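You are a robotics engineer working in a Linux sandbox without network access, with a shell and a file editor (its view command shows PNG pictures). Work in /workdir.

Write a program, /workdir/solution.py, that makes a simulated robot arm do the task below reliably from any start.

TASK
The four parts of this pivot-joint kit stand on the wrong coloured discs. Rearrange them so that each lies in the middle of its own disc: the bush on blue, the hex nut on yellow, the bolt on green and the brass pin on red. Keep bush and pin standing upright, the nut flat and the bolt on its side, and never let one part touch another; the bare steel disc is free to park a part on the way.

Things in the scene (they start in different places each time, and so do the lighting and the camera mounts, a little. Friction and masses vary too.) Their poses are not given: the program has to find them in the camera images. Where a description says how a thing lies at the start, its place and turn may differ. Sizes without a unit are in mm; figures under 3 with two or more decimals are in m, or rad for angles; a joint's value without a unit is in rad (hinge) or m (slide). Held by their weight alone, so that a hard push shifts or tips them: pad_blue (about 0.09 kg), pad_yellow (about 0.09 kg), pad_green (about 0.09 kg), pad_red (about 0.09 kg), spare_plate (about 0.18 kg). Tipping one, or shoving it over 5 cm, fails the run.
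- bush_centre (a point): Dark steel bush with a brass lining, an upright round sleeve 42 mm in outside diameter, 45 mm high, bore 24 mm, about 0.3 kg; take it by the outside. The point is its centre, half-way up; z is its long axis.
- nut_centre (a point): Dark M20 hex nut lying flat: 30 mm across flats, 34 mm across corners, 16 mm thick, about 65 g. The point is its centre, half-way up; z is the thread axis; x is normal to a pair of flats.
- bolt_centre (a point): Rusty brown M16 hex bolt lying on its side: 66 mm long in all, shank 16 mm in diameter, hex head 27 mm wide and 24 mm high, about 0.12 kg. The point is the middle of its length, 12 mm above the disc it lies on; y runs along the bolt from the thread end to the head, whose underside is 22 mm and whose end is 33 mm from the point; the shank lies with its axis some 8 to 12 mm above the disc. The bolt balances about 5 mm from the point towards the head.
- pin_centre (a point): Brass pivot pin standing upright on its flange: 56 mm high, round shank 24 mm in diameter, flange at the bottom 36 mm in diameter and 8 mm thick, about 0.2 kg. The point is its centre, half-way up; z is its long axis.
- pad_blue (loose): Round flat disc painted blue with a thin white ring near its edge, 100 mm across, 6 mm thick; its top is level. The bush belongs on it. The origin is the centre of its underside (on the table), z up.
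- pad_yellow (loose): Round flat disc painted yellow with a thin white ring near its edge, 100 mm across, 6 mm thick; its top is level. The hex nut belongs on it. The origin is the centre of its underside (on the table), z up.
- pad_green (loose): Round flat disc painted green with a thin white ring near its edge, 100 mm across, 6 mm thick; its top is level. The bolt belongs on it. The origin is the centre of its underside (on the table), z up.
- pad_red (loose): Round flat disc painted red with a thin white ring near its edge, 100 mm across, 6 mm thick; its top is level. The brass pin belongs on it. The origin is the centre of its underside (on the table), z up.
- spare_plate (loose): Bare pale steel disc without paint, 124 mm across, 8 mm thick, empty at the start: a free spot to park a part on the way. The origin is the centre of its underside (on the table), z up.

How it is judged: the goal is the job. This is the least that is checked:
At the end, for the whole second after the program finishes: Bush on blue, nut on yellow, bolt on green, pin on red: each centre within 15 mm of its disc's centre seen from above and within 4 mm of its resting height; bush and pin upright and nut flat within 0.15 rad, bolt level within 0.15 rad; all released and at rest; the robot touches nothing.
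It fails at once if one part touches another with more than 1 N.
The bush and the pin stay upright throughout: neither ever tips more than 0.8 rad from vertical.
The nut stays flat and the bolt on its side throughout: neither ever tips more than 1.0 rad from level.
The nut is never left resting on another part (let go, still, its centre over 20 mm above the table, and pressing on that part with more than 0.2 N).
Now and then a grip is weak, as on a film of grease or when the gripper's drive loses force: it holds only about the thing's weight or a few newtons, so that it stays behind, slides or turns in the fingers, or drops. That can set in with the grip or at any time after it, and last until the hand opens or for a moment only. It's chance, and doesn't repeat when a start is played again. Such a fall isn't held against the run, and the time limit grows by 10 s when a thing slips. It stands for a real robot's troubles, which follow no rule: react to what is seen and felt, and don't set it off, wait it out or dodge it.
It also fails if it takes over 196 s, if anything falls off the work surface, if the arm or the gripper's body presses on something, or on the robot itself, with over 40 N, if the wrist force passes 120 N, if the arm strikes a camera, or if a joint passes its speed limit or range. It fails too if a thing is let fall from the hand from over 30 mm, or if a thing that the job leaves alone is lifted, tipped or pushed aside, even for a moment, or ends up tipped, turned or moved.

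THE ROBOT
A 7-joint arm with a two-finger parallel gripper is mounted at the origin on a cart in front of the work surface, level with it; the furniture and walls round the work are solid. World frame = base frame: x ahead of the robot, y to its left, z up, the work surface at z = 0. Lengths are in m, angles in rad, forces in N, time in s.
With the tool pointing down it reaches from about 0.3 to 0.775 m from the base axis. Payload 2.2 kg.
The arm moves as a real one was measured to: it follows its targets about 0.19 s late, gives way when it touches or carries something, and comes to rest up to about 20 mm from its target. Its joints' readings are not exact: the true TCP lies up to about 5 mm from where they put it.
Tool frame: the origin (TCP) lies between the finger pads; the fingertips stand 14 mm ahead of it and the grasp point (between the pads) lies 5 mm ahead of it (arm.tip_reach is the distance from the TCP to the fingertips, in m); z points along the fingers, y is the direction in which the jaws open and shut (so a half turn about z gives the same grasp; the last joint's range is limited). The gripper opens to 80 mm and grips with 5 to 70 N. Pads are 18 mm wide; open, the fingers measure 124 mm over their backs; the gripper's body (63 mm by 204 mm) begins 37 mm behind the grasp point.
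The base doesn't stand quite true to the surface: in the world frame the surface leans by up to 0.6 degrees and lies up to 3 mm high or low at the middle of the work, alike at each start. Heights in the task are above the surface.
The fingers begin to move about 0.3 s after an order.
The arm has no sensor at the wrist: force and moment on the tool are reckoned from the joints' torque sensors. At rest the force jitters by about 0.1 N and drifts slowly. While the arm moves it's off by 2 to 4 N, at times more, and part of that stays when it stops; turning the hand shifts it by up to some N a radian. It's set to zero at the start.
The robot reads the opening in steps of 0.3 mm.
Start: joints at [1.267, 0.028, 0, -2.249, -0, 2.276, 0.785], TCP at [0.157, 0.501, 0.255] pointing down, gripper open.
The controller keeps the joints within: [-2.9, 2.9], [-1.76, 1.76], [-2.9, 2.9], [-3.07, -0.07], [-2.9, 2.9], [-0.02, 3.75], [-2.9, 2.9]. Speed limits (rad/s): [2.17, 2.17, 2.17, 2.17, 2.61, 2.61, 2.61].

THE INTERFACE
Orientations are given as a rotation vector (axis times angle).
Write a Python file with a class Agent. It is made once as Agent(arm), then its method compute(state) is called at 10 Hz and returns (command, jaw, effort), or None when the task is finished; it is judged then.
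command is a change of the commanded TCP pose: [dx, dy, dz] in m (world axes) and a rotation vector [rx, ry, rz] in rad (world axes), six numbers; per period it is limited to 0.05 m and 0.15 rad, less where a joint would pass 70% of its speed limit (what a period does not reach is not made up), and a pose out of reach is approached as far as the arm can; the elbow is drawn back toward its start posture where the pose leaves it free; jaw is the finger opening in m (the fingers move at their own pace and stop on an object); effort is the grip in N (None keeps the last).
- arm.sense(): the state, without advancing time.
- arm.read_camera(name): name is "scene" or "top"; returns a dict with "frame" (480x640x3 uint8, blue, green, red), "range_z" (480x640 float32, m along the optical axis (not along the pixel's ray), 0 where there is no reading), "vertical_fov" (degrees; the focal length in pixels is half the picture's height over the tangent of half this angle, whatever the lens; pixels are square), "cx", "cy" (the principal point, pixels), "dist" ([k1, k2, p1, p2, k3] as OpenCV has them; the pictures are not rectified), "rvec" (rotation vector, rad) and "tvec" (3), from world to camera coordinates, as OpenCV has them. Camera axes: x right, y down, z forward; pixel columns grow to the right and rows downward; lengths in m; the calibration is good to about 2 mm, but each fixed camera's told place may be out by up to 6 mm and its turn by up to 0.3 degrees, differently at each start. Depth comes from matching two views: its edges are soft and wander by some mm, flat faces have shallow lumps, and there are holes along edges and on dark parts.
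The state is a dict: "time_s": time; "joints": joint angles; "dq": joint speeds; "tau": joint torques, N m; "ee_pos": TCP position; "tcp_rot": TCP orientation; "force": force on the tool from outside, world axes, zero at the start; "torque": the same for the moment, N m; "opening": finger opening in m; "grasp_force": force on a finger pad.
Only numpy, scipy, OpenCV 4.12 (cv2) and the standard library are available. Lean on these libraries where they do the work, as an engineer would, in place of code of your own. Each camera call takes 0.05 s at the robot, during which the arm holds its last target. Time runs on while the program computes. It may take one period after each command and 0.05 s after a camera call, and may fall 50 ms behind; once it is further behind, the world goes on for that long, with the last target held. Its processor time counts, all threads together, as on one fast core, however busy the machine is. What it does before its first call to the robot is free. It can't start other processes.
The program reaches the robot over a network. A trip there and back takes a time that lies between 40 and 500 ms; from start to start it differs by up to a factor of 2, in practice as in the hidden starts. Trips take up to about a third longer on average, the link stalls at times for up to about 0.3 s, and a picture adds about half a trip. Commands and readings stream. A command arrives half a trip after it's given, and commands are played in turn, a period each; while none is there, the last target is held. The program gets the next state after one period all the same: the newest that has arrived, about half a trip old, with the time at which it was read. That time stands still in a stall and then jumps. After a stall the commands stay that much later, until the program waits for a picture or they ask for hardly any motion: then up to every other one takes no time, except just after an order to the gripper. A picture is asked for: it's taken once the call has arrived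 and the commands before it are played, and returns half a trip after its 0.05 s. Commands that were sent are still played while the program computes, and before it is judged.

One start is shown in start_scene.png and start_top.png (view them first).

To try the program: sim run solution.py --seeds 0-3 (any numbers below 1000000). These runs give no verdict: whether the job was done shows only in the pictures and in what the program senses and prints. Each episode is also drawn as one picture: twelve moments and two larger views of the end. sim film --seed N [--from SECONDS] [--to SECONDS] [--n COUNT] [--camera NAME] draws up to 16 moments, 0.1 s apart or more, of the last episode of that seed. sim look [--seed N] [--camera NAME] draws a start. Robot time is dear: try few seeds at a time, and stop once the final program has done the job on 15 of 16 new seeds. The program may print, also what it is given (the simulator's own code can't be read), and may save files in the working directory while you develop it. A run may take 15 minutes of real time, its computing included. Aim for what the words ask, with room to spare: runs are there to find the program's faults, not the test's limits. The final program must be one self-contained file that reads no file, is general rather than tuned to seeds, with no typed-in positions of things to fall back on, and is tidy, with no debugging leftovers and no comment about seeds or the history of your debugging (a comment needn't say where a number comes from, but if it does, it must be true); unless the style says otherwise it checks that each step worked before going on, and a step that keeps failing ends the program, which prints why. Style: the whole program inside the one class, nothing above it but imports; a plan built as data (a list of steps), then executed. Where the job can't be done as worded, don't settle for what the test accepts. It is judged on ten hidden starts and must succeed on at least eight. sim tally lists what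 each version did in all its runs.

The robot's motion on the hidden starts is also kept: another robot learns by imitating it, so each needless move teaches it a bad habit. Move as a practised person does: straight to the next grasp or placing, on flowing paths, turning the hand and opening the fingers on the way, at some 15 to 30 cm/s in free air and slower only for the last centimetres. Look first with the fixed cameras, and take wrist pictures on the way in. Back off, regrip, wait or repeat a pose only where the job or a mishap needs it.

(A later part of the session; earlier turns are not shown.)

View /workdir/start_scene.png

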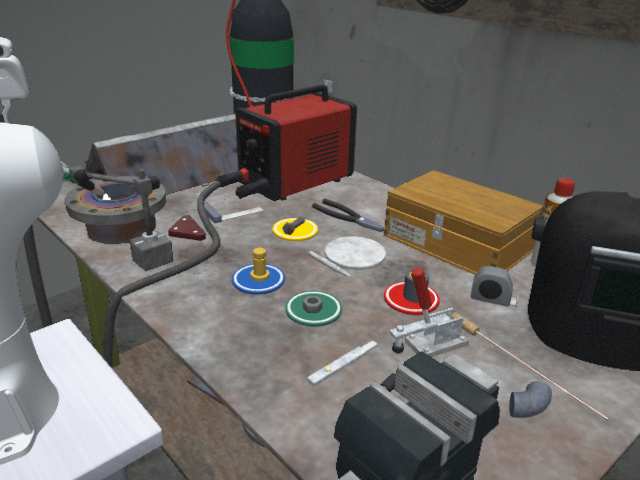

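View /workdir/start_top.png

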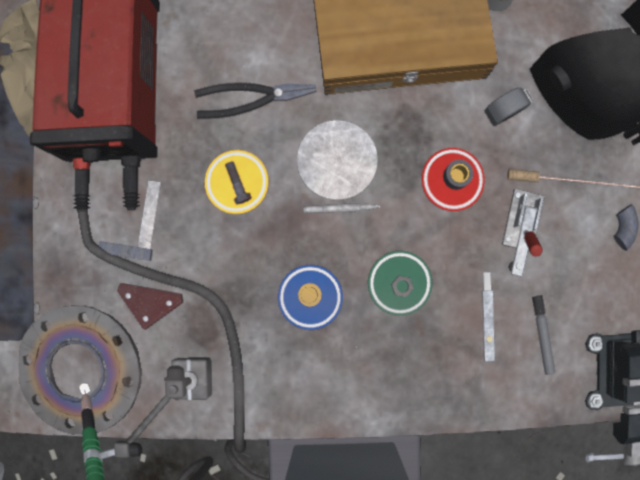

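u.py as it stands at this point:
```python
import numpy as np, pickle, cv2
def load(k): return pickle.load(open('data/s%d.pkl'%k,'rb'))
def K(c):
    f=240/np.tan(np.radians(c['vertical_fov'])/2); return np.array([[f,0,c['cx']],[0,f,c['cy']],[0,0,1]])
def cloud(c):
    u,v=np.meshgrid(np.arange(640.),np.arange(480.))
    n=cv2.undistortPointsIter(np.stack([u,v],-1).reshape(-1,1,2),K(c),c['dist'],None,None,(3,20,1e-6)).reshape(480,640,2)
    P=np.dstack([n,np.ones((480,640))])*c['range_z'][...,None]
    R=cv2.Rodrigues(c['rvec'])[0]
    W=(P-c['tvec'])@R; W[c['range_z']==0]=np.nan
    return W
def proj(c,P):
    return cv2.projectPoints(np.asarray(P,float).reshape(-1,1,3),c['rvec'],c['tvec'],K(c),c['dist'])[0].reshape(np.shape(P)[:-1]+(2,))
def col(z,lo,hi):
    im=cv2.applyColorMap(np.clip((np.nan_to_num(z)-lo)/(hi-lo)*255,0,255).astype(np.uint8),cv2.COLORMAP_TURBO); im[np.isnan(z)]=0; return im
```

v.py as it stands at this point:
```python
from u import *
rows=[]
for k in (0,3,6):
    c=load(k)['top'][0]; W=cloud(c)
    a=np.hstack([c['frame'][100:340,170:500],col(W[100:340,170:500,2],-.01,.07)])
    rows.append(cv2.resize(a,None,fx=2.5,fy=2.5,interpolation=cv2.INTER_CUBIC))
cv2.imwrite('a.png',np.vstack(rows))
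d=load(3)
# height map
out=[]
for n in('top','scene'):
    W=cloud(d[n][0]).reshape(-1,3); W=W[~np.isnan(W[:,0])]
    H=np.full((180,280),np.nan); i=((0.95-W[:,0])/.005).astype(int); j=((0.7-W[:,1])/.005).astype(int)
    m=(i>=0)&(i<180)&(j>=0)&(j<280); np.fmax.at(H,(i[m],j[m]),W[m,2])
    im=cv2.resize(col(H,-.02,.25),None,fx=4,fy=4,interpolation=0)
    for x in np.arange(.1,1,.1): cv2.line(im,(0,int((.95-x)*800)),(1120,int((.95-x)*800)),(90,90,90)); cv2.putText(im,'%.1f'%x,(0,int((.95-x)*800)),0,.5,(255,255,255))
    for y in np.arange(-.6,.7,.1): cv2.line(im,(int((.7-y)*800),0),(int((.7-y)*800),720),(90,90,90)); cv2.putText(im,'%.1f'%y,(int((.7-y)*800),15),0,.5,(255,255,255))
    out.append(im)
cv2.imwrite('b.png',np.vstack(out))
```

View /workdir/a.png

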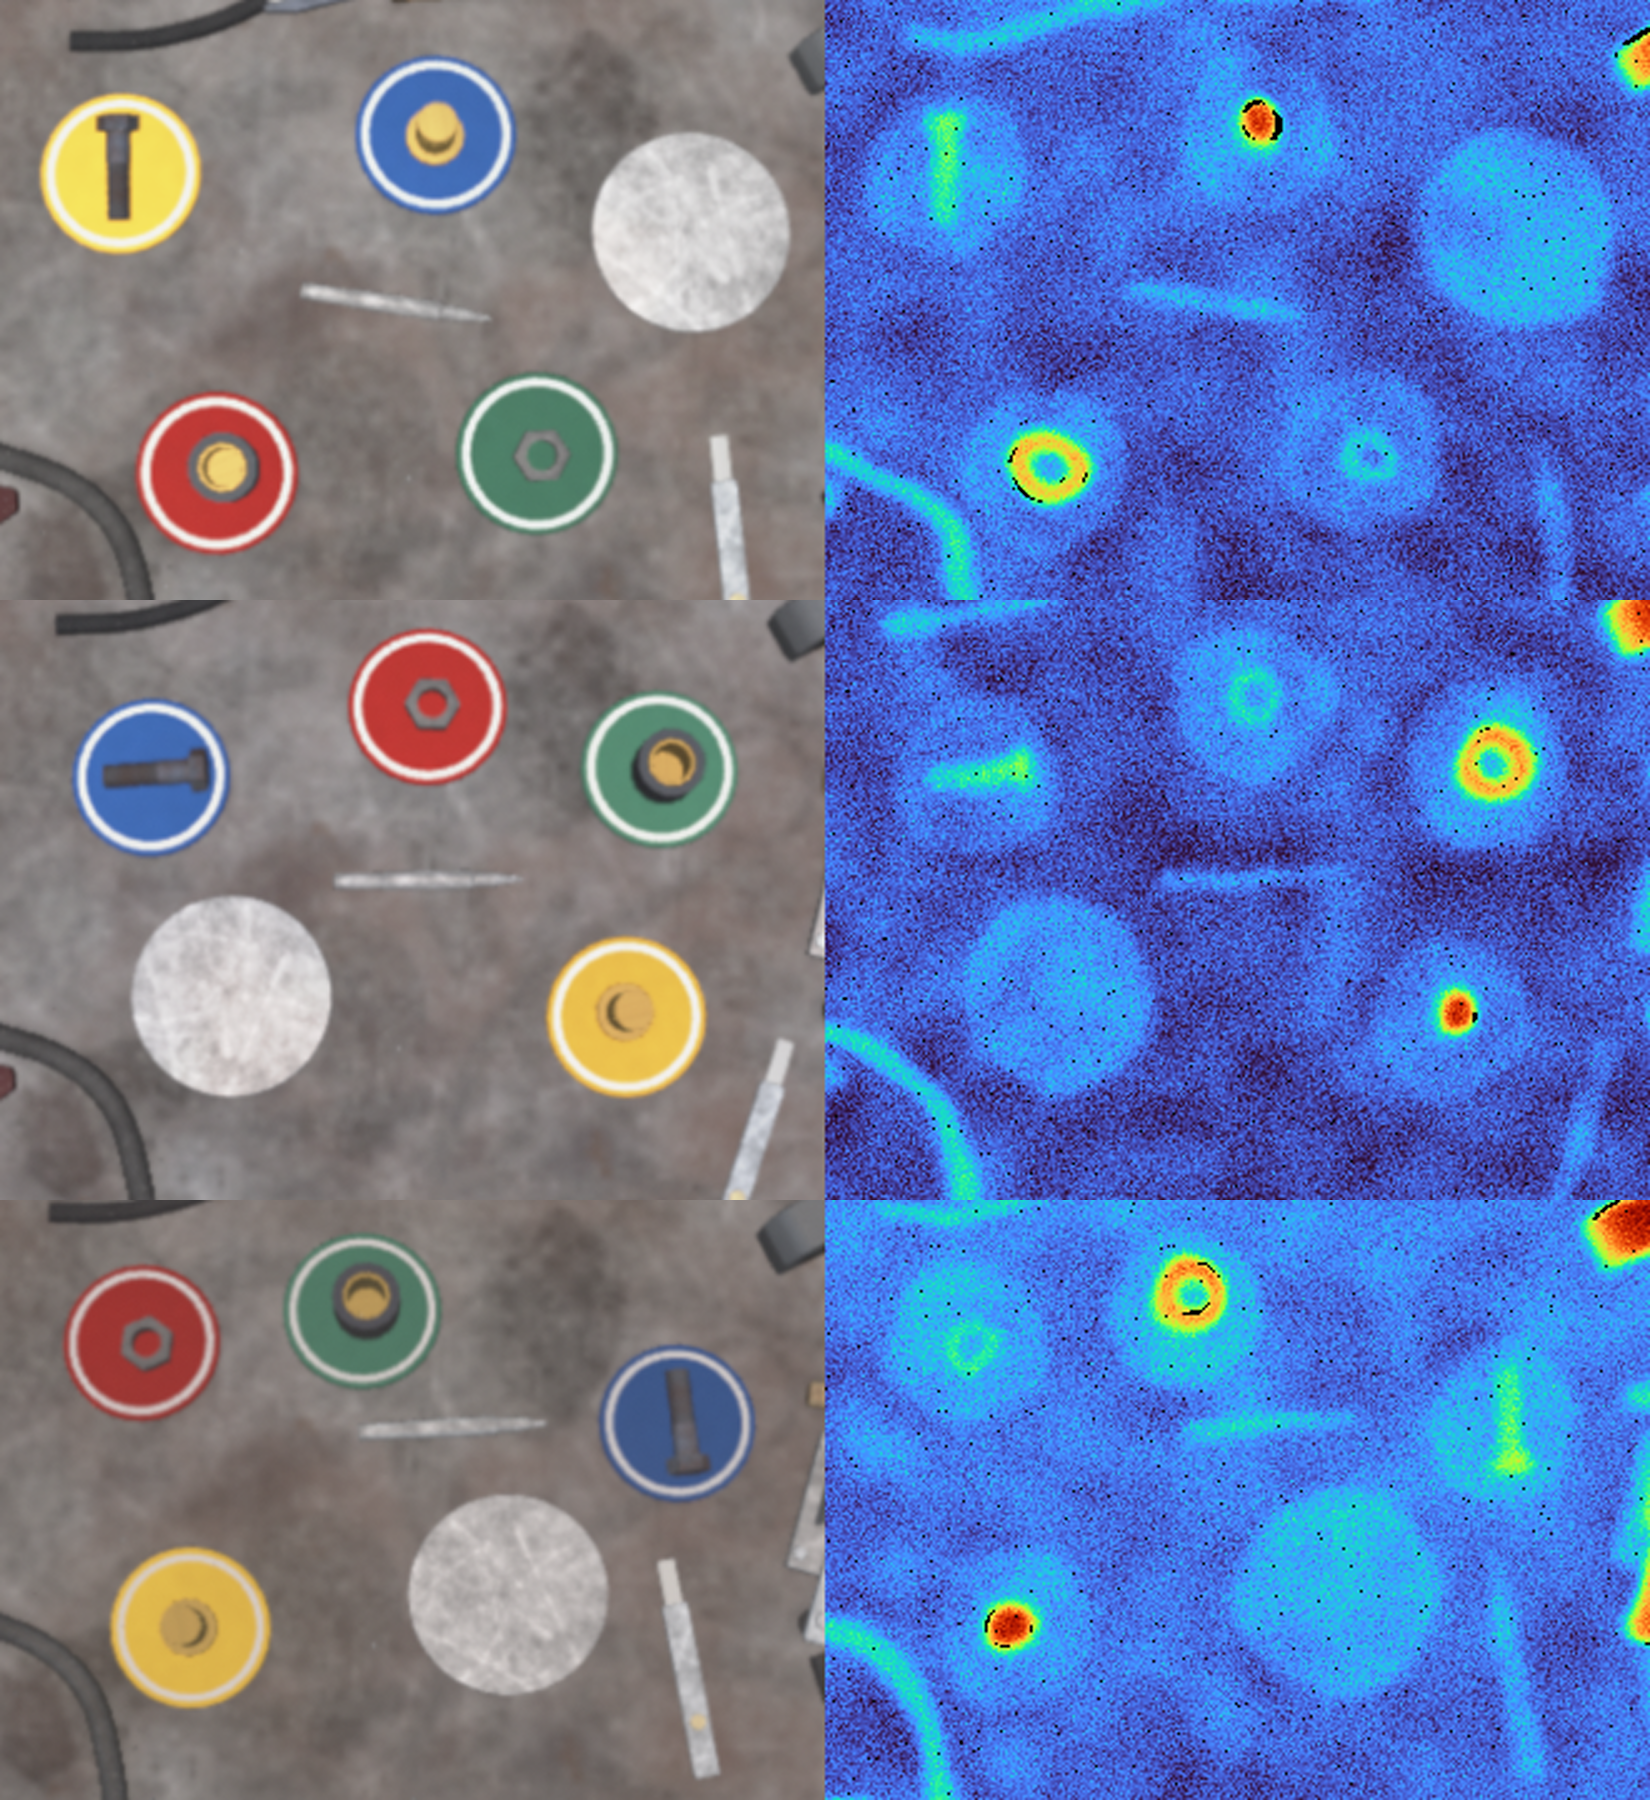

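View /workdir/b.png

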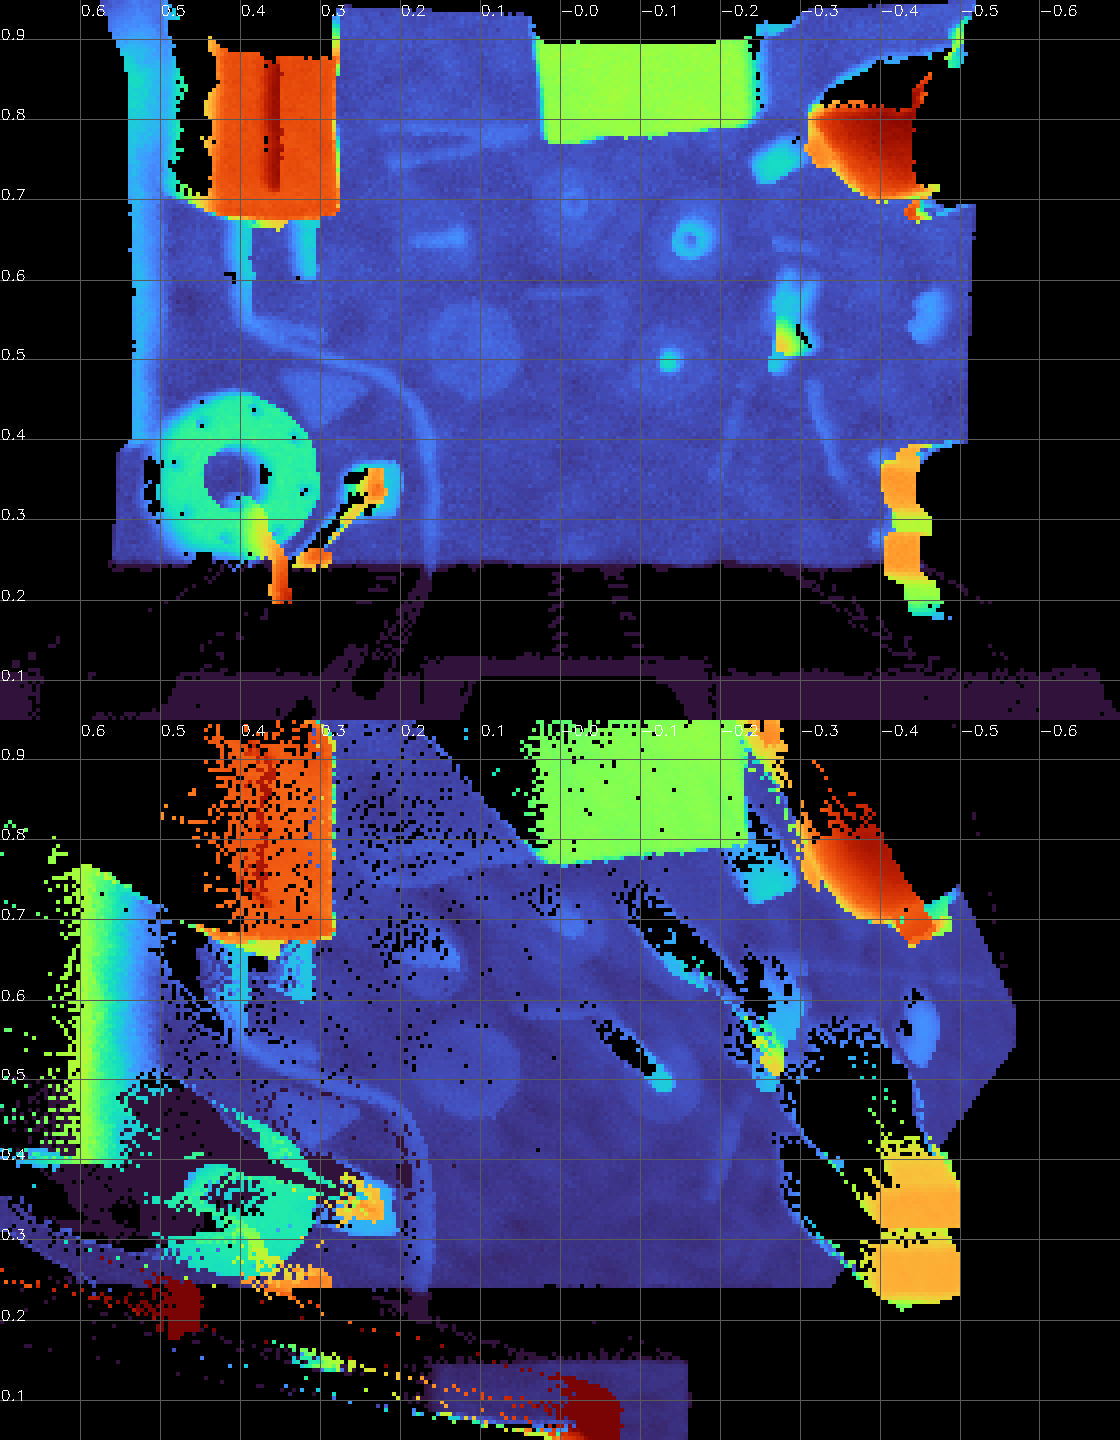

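```bash
cd /workdir; cat > sysid.py <<'E'
import numpy as np, pickle, time
from scipy.spatial.transform import Rotation as R
class Agent:
    def __init__(s, arm):
        s.arm=arm; s.g=None; s.log=[]; s.pics=[]; s.jaw=.08
    def rot(s,y): return R.from_euler('z',y)*R.from_euler('x',np.pi)
    def go(s,p,y,T,w=0):
        p0=s.p.copy(); y0=s.y; n=int(T*10)
        for i in range(1,n+w+1):
            u=min(i/n,1); u=u*u*(3-2*u)
            q=p0+(np.array(p)-p0)*u; yy=y0+(y-y0)*u
            c=np.r_[q-s.p,0,0,yy-s.y]; s.p=q; s.y=yy
            s.log.append((s.st,q,yy,s.jaw)); yield c,s.jaw,30
    def pic(s): s.pics.append((len(s.log),s.st,s.arm.read_camera('top'),s.arm.read_camera('scene')))
    def run(s):
        s.p=np.array([.157,.501,.255]); s.y=1.267
        s.pic()
        yield from s.go([.45,.15,.29],.3,2.5)
        yield from s.go([.48,.08,.15],0,1.2,10)
        for i,(x,y,a) in enumerate([(.48,.1,0),(.66,.16,1.2),(.66,0,0),(.63,-.15,-.7),(.48,-.08,-1.3),(.65,.12,.4),(.5,-.1,.8)]):
            yield from s.go([x,y,.17],a,1.5,10)
            yield from s.go([x,y,.10],a,1.0,12)
            s.pic()
            s.jaw=[.03,.08,.05,.08,0,.08,.06][i]
            if i in(0,2,4):
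                for d in([.02,0,0],[-.02,0,0],[0,0,0],[0,.02,0],[0,-.02,0],[0,0,0]):
                    yield from s.go(np.array([x,y,.10])+d,a,1.2,2)
            yield from s.go([x,y,.17],a,.8,6)
        pickle.dump((s.log,s.pics),open('data/id.pkl','wb'))
    def compute(s, st):
        s.st=st
        if s.g is None: s.g=s.run()
        return next(s.g,None)
E
time sim run sysid.py --seeds 3; ls pics; python3 -c "import matplotlib; print(matplotlib.__version__)"
```

```text
seed 3: ran (79.73 s)
  peaks (forces smoothed over 0.04 s; joint_speed as a share of its limit): {'wrist_N': 0.97, 'joint_speed': 0.41}
seed 3 drawn, picture: /workdir/pics/film_9_3.png
1 run
film_9_3.png

real	1m47.933s
user	0m0.029s
sys	0m0.012s
Traceback (most recent call last):
  File "<string>", line 1, in <module>
    import matplotlib; print(matplotlib.__version__)
    ^^^^^^^^^^^^^^^^^
ModuleNotFoundError: No module named 'matplotlib'
```

```bash
cd /workdir; cat >> u.py <<'E'
def plot(name,t,panels,W=1800,H=230):
    out=[]; cs=[(0,0,220),(0,150,0),(220,0,0),(0,0,0),(200,0,200),(0,160,200),(160,160,0)]
    for title,Y in panels:
        Y=np.asarray(Y,float).reshape(len(t),-1); im=np.full((H,W,3),255,np.uint8); lo,hi=np.nanmin(Y),np.nanmax(Y)+1e-9
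        X=50+(t-t[0])/(t[-1]-t[0])*(W-60); fy=lambda y:H-15-(y-lo)/(hi-lo)*(H-30)
        st=10**np.floor(np.log10((hi-lo)/2)); st*= 1 if (hi-lo)/st<8 else 2 
        for g in np.arange(np.ceil(lo/st)*st,hi,st): cv2.line(im,(50,int(fy(g))),(W,int(fy(g))),(215,215,215)); cv2.putText(im,'%.3g'%round(g,6),(2,int(fy(g))+4),0,.4,(0,0,0))
        for g in np.arange(np.ceil(t[0]),t[-1],2 if t[-1]-t[0]>30 else 1):
            x=int(50+(g-t[0])/(t[-1]-t[0])*(W-60)); cv2.line(im,(x,0),(x,H),(225,225,225)); cv2.putText(im,'%d'%g,(x,H-2),0,.4,(0,0,0))
        for j in range(Y.shape[1]): cv2.polylines(im,[np.c_[X,fy(np.nan_to_num(Y[:,j]))].astype(np.int32)],False,cs[j%7],1,cv2.LINE_AA)
        cv2.putText(im,title,(60,14),0,.5,(0,0,0)); out.append(im)
    cv2.imwrite(name,np.vstack(out))
E
cat > v.py <<'E'
from u import *
from scipy.spatial.transform import Rotation as R
log,pics=pickle.load(open('data/id.pkl','rb'))
g=lambda k:np.array([l[0][k] for l in log])
t=g('time_s'); P=g('ee_pos'); C=np.array([l[1] for l in log]); Y=np.array([l[2] for l in log])
E=(R.from_rotvec(g('tcp_rot'))*(R.from_euler('z',np.roll(Y,5)[:,None])*R.from_euler('x',np.pi)).inv()).as_rotvec()
plot('a.png',t[6:],[('pos',np.c_[P,C][6:]),('err mm (5 lag)',1e3*(P-np.roll(C,5,0))[6:]),('rot err',E[6:]),('force',g('force')[6:]),('dq',g('dq')[6:]),('open',np.c_[g('opening'),[l[3] for l in log]][6:])])
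ims=[np.hstack([p[2]['frame'],p[3]['frame']]) for p in pics[1:7]]
cv2.imwrite('b.png',cv2.resize(np.vstack([np.hstack(ims[i:i+2]) for i in (0,2,4)]),None,fx=.78,fy=.78))
E
python3 v.py
```

View /workdir/a.png

View /workdir/b.png

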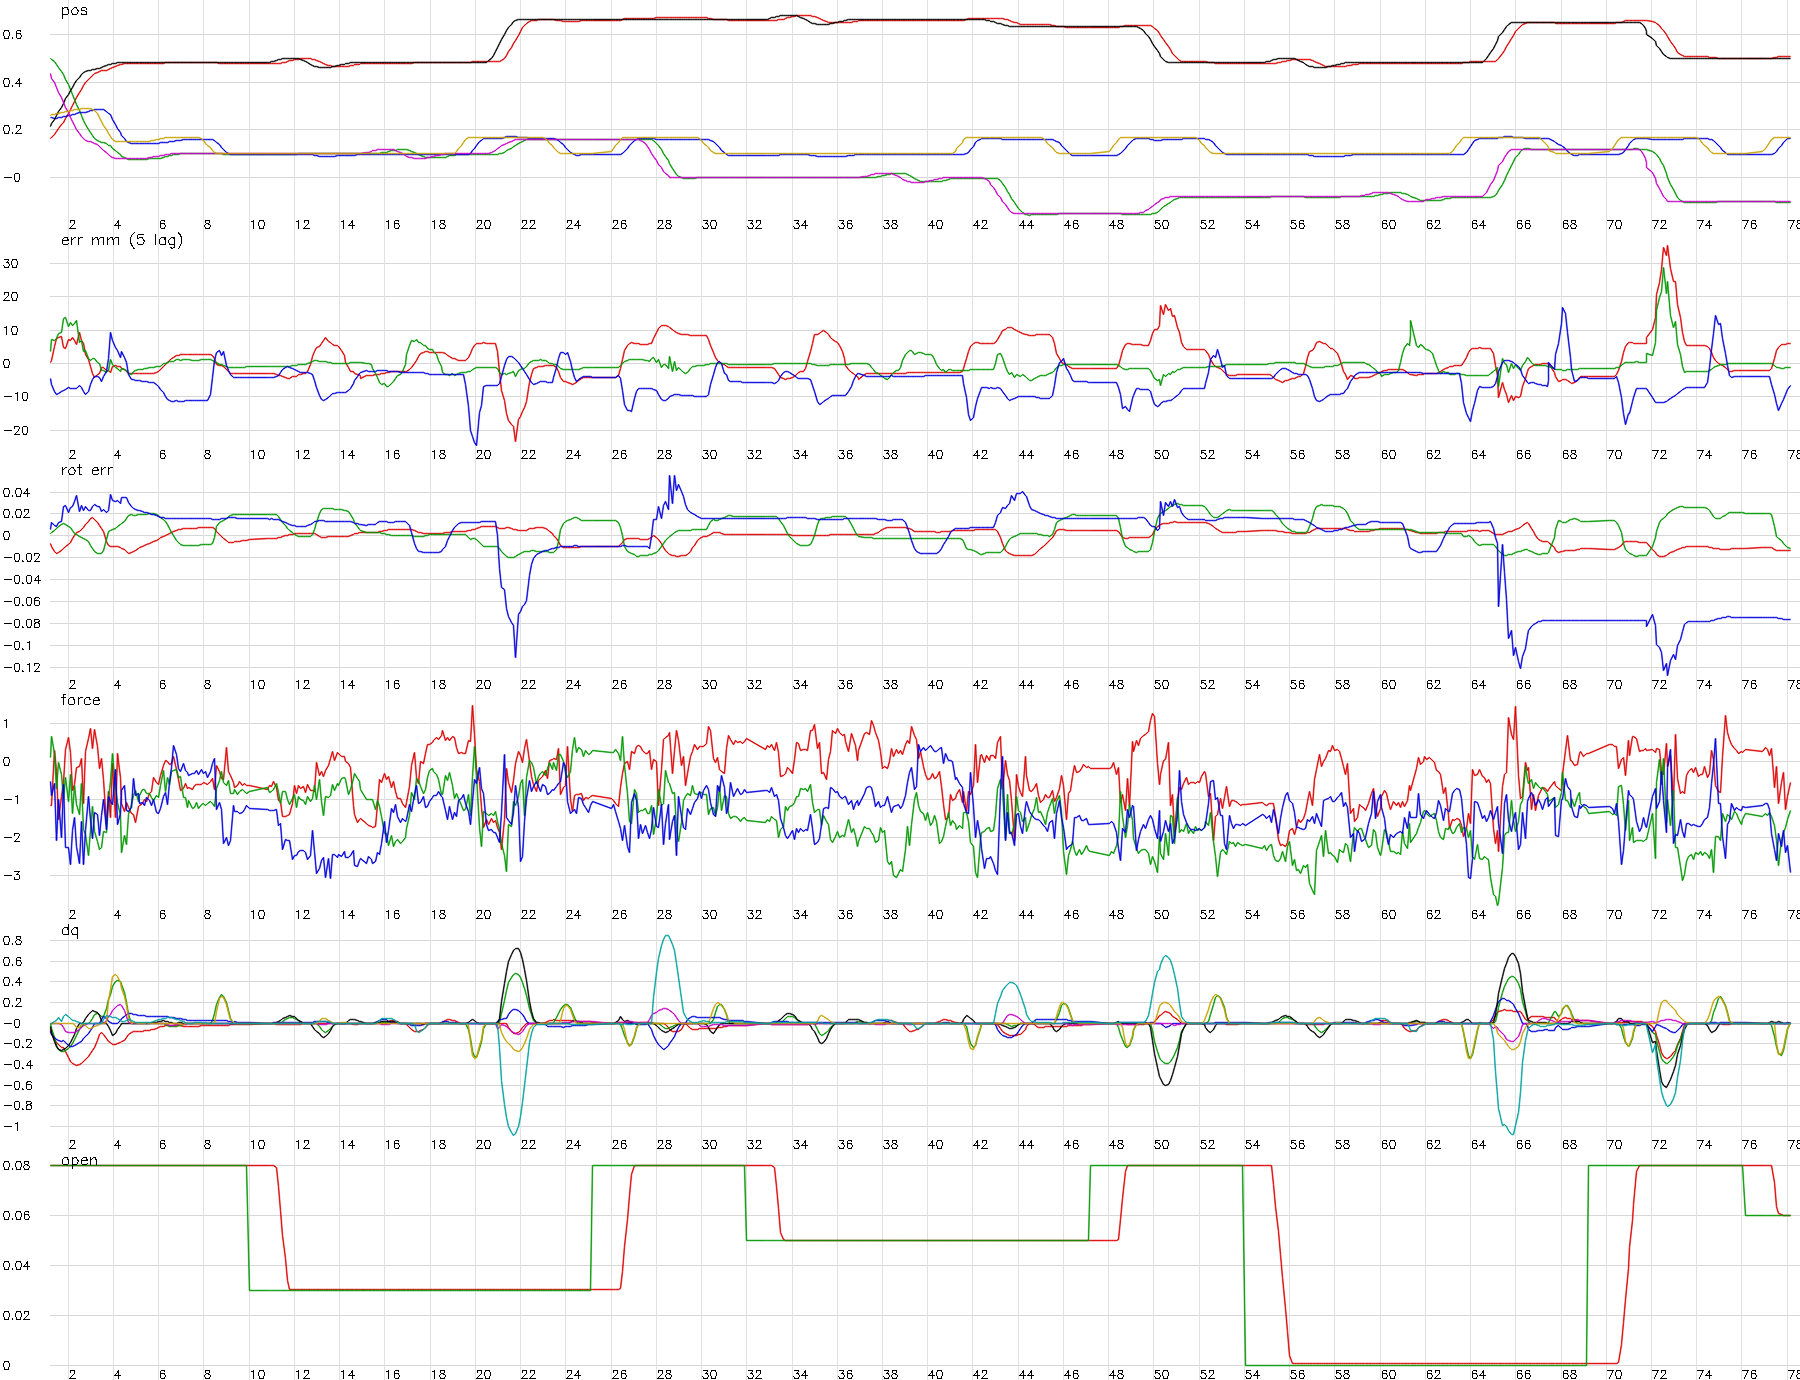

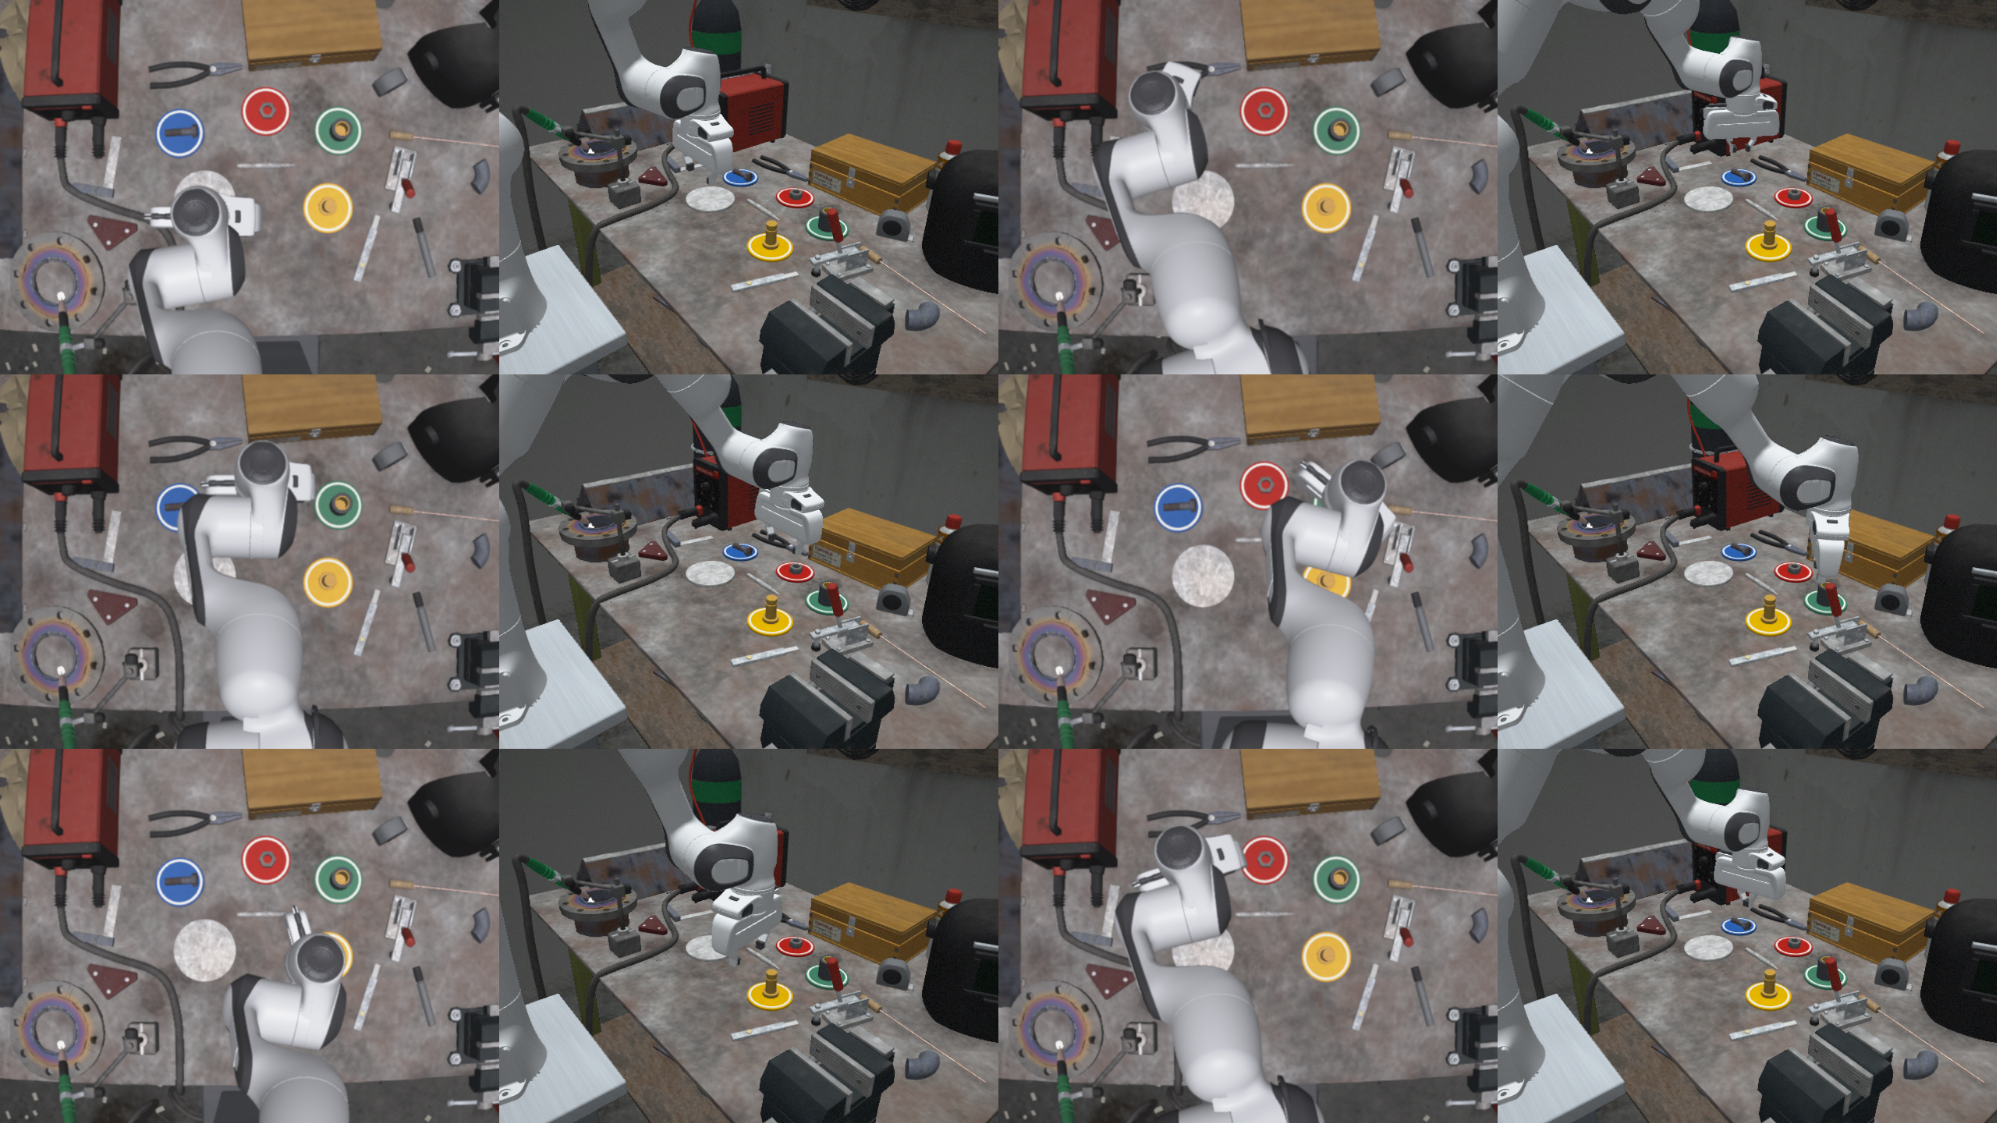

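```bash
cd /workdir; cat > v.py <<'E'
from u import *
from scipy.spatial.transform import Rotation as R
log,pics=pickle.load(open('data/id.pkl','rb'))
rows=[]
for n,st,c,s in pics[1:]:
    Rm=R.from_rotvec(st['tcp_rot']); W=cloud(c)
    h=.29
    o=st['ee_pos']+Rm.apply([0,0,-h])
    g=np.arange(-.06,.06,.0005); G=np.dstack([o[0]-g[:,None]+0*g,o[1]-g[None]+0*g[:,None],o[2]+0*g[:,None]*g])
    uv=proj(c,G).astype(np.float32)
    im=cv2.remap(c['frame'],uv,None,cv2.INTER_CUBIC); z=cv2.remap(W[...,2].astype(np.float32),uv,None,0)-st['ee_pos'][2]
    print(np.nanmedian(z[90:150,90:150]), np.nanmedian(z[70:100,100:140]),np.nanmedian(z[140:170,100:140]),st['joints'].round(2))
    cv2.drawMarker(im,(120,120),(0,0,255))
    u,v=proj(s,st['ee_pos']+[0,0,.12]).astype(int)
    rows.append(np.vstack([im,col(z,.26,.31),cv2.resize(cv2.getRectSubPix(s['frame'],(140,240),(int(u),int(v))),(240,411))]))
cv2.imwrite('a.png',np.hstack(rows))
# hand shape in tool frame
ims=np.zeros((800,1600,3),np.uint8)
for n,st,c,s in pics[1:]:
    for cam,cl in((c,(0,255,0)),(s,(0,128,255))):
        P=R.from_rotvec(st['tcp_rot']).inv().apply(np.nan_to_num(cloud(cam).reshape(-1,3))-st['ee_pos'])
        P=P[(abs(P[:,0])<.075)&(abs(P[:,1])<.13)&(P[:,2]<.02)&(P[:,2]>-.33)]
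        ims[(740+P[:,2]*2000).astype(int),(400+P[:,0]*2000).astype(int)]=cl
        ims[(740+P[:,2]*2000).astype(int),(1200+P[:,1]*2000).astype(int)]=cl
ims[40::100]=90; ims[:,::100]=90
cv2.imwrite('b.png',ims)
t=np.array([l[0]['time_s'] for l in log]); n=pics[1][0]; print(t[:12],t[n-3:n+12],[l[0]['opening'] for l in log[n:n+14]])
for k in range(8):
  for nm in('top','scene'):
    W=cloud(load(k)[nm][0]).reshape(-1,3); m=(W[:,0]>.3)&(W[:,0]<.75)&(abs(W[:,1])<.25)&(abs(W[:,2])<.02); W=W[m]
    A=np.c_[W[:,0]-.55,W[:,1],np.ones(len(W))]; w=np.ones(len(W),bool)
    for _ in range(5): p=np.linalg.lstsq(A[w],W[w,2])[0]; w=abs(A@p-W[:,2])<.005
    print(k,nm,(p*1e3).round(1))
E
python3 v.py
```

View /workdir/a.png

View /workdir/b.png

```text
0.280911750216301 0.2756074732730942 0.2847838616560059 [ 0.25  0.27 -0.05 -2.43  0.03  2.68  0.95]
0.2788352586648437 0.27641361135458675 0.2830268957040283 [ 0.2   0.69  0.05 -1.69 -0.05  2.36 -0.14]
0.2805718281914478 0.2763691344906574 0.28455811232822 [ 0.06  0.66 -0.07 -1.76  0.06  2.4   0.73]
0.2811236673839743 0.27706161084253145 0.2842624479778464 [-0.19  0.62 -0.05 -1.82  0.05  2.42  1.21]
0.28228037306897413 0.2781177634917952 0.2864603723012663 [-0.13  0.27 -0.04 -2.44  0.02  2.68  1.89]
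0.2785262873741468 0.27498589068377816 0.2826808205219587 [ 0.11  0.65  0.08 -1.77 -0.08  2.4   0.7 ]
0.2819515720381478 0.2787540510668496 0.28588285598895347 [-0.17  0.31 -0.03 -2.36 -0.01  2.65 -0.12]
[0.     0.675  0.7917 0.8917 0.9833 1.075  1.1917 1.275  1.3917 1.4917
 1.5833 1.6833] [ 9.6833  9.7833  9.8917  9.9917 10.7917 10.8917 10.9917 11.0833 11.1917
 11.2917 11.3917 11.4917 11.5833 11.675  11.775 ] [0.080066, 0.080066, 0.080066, 0.080066, 0.080066, 0.079163, 0.071638, 0.061705, 0.051772, 0.042742, 0.033712, 0.030401, 0.0301, 0.0301]
0 top [11.7  1.6 -1. ]
0 scene [5.3 8.9 3.7]
1 top [  8.2   7.5 -11.4]
1 scene [14.8  8.2  2.5]
2 top [10.4  3.4 10.5]
2 scene [13.2 10.6  2.8]
3 top [ 8.4  0.3 -2. ]
3 scene [15.  -0.5 -4.5]
4 top [10.6  3.1 -1.5]
4 scene [ 9.6  5.1 -1.7]
5 top [13.1  4.  -6.4]
5 scene [10.3  0.6 -0.2]
6 top [14.1 -0.4  2. ]
6 scene [17.5  7.3  5.5]
7 top [14.5  3.2  3.6]
7 scene [10.5  6.7 -2.2]
```

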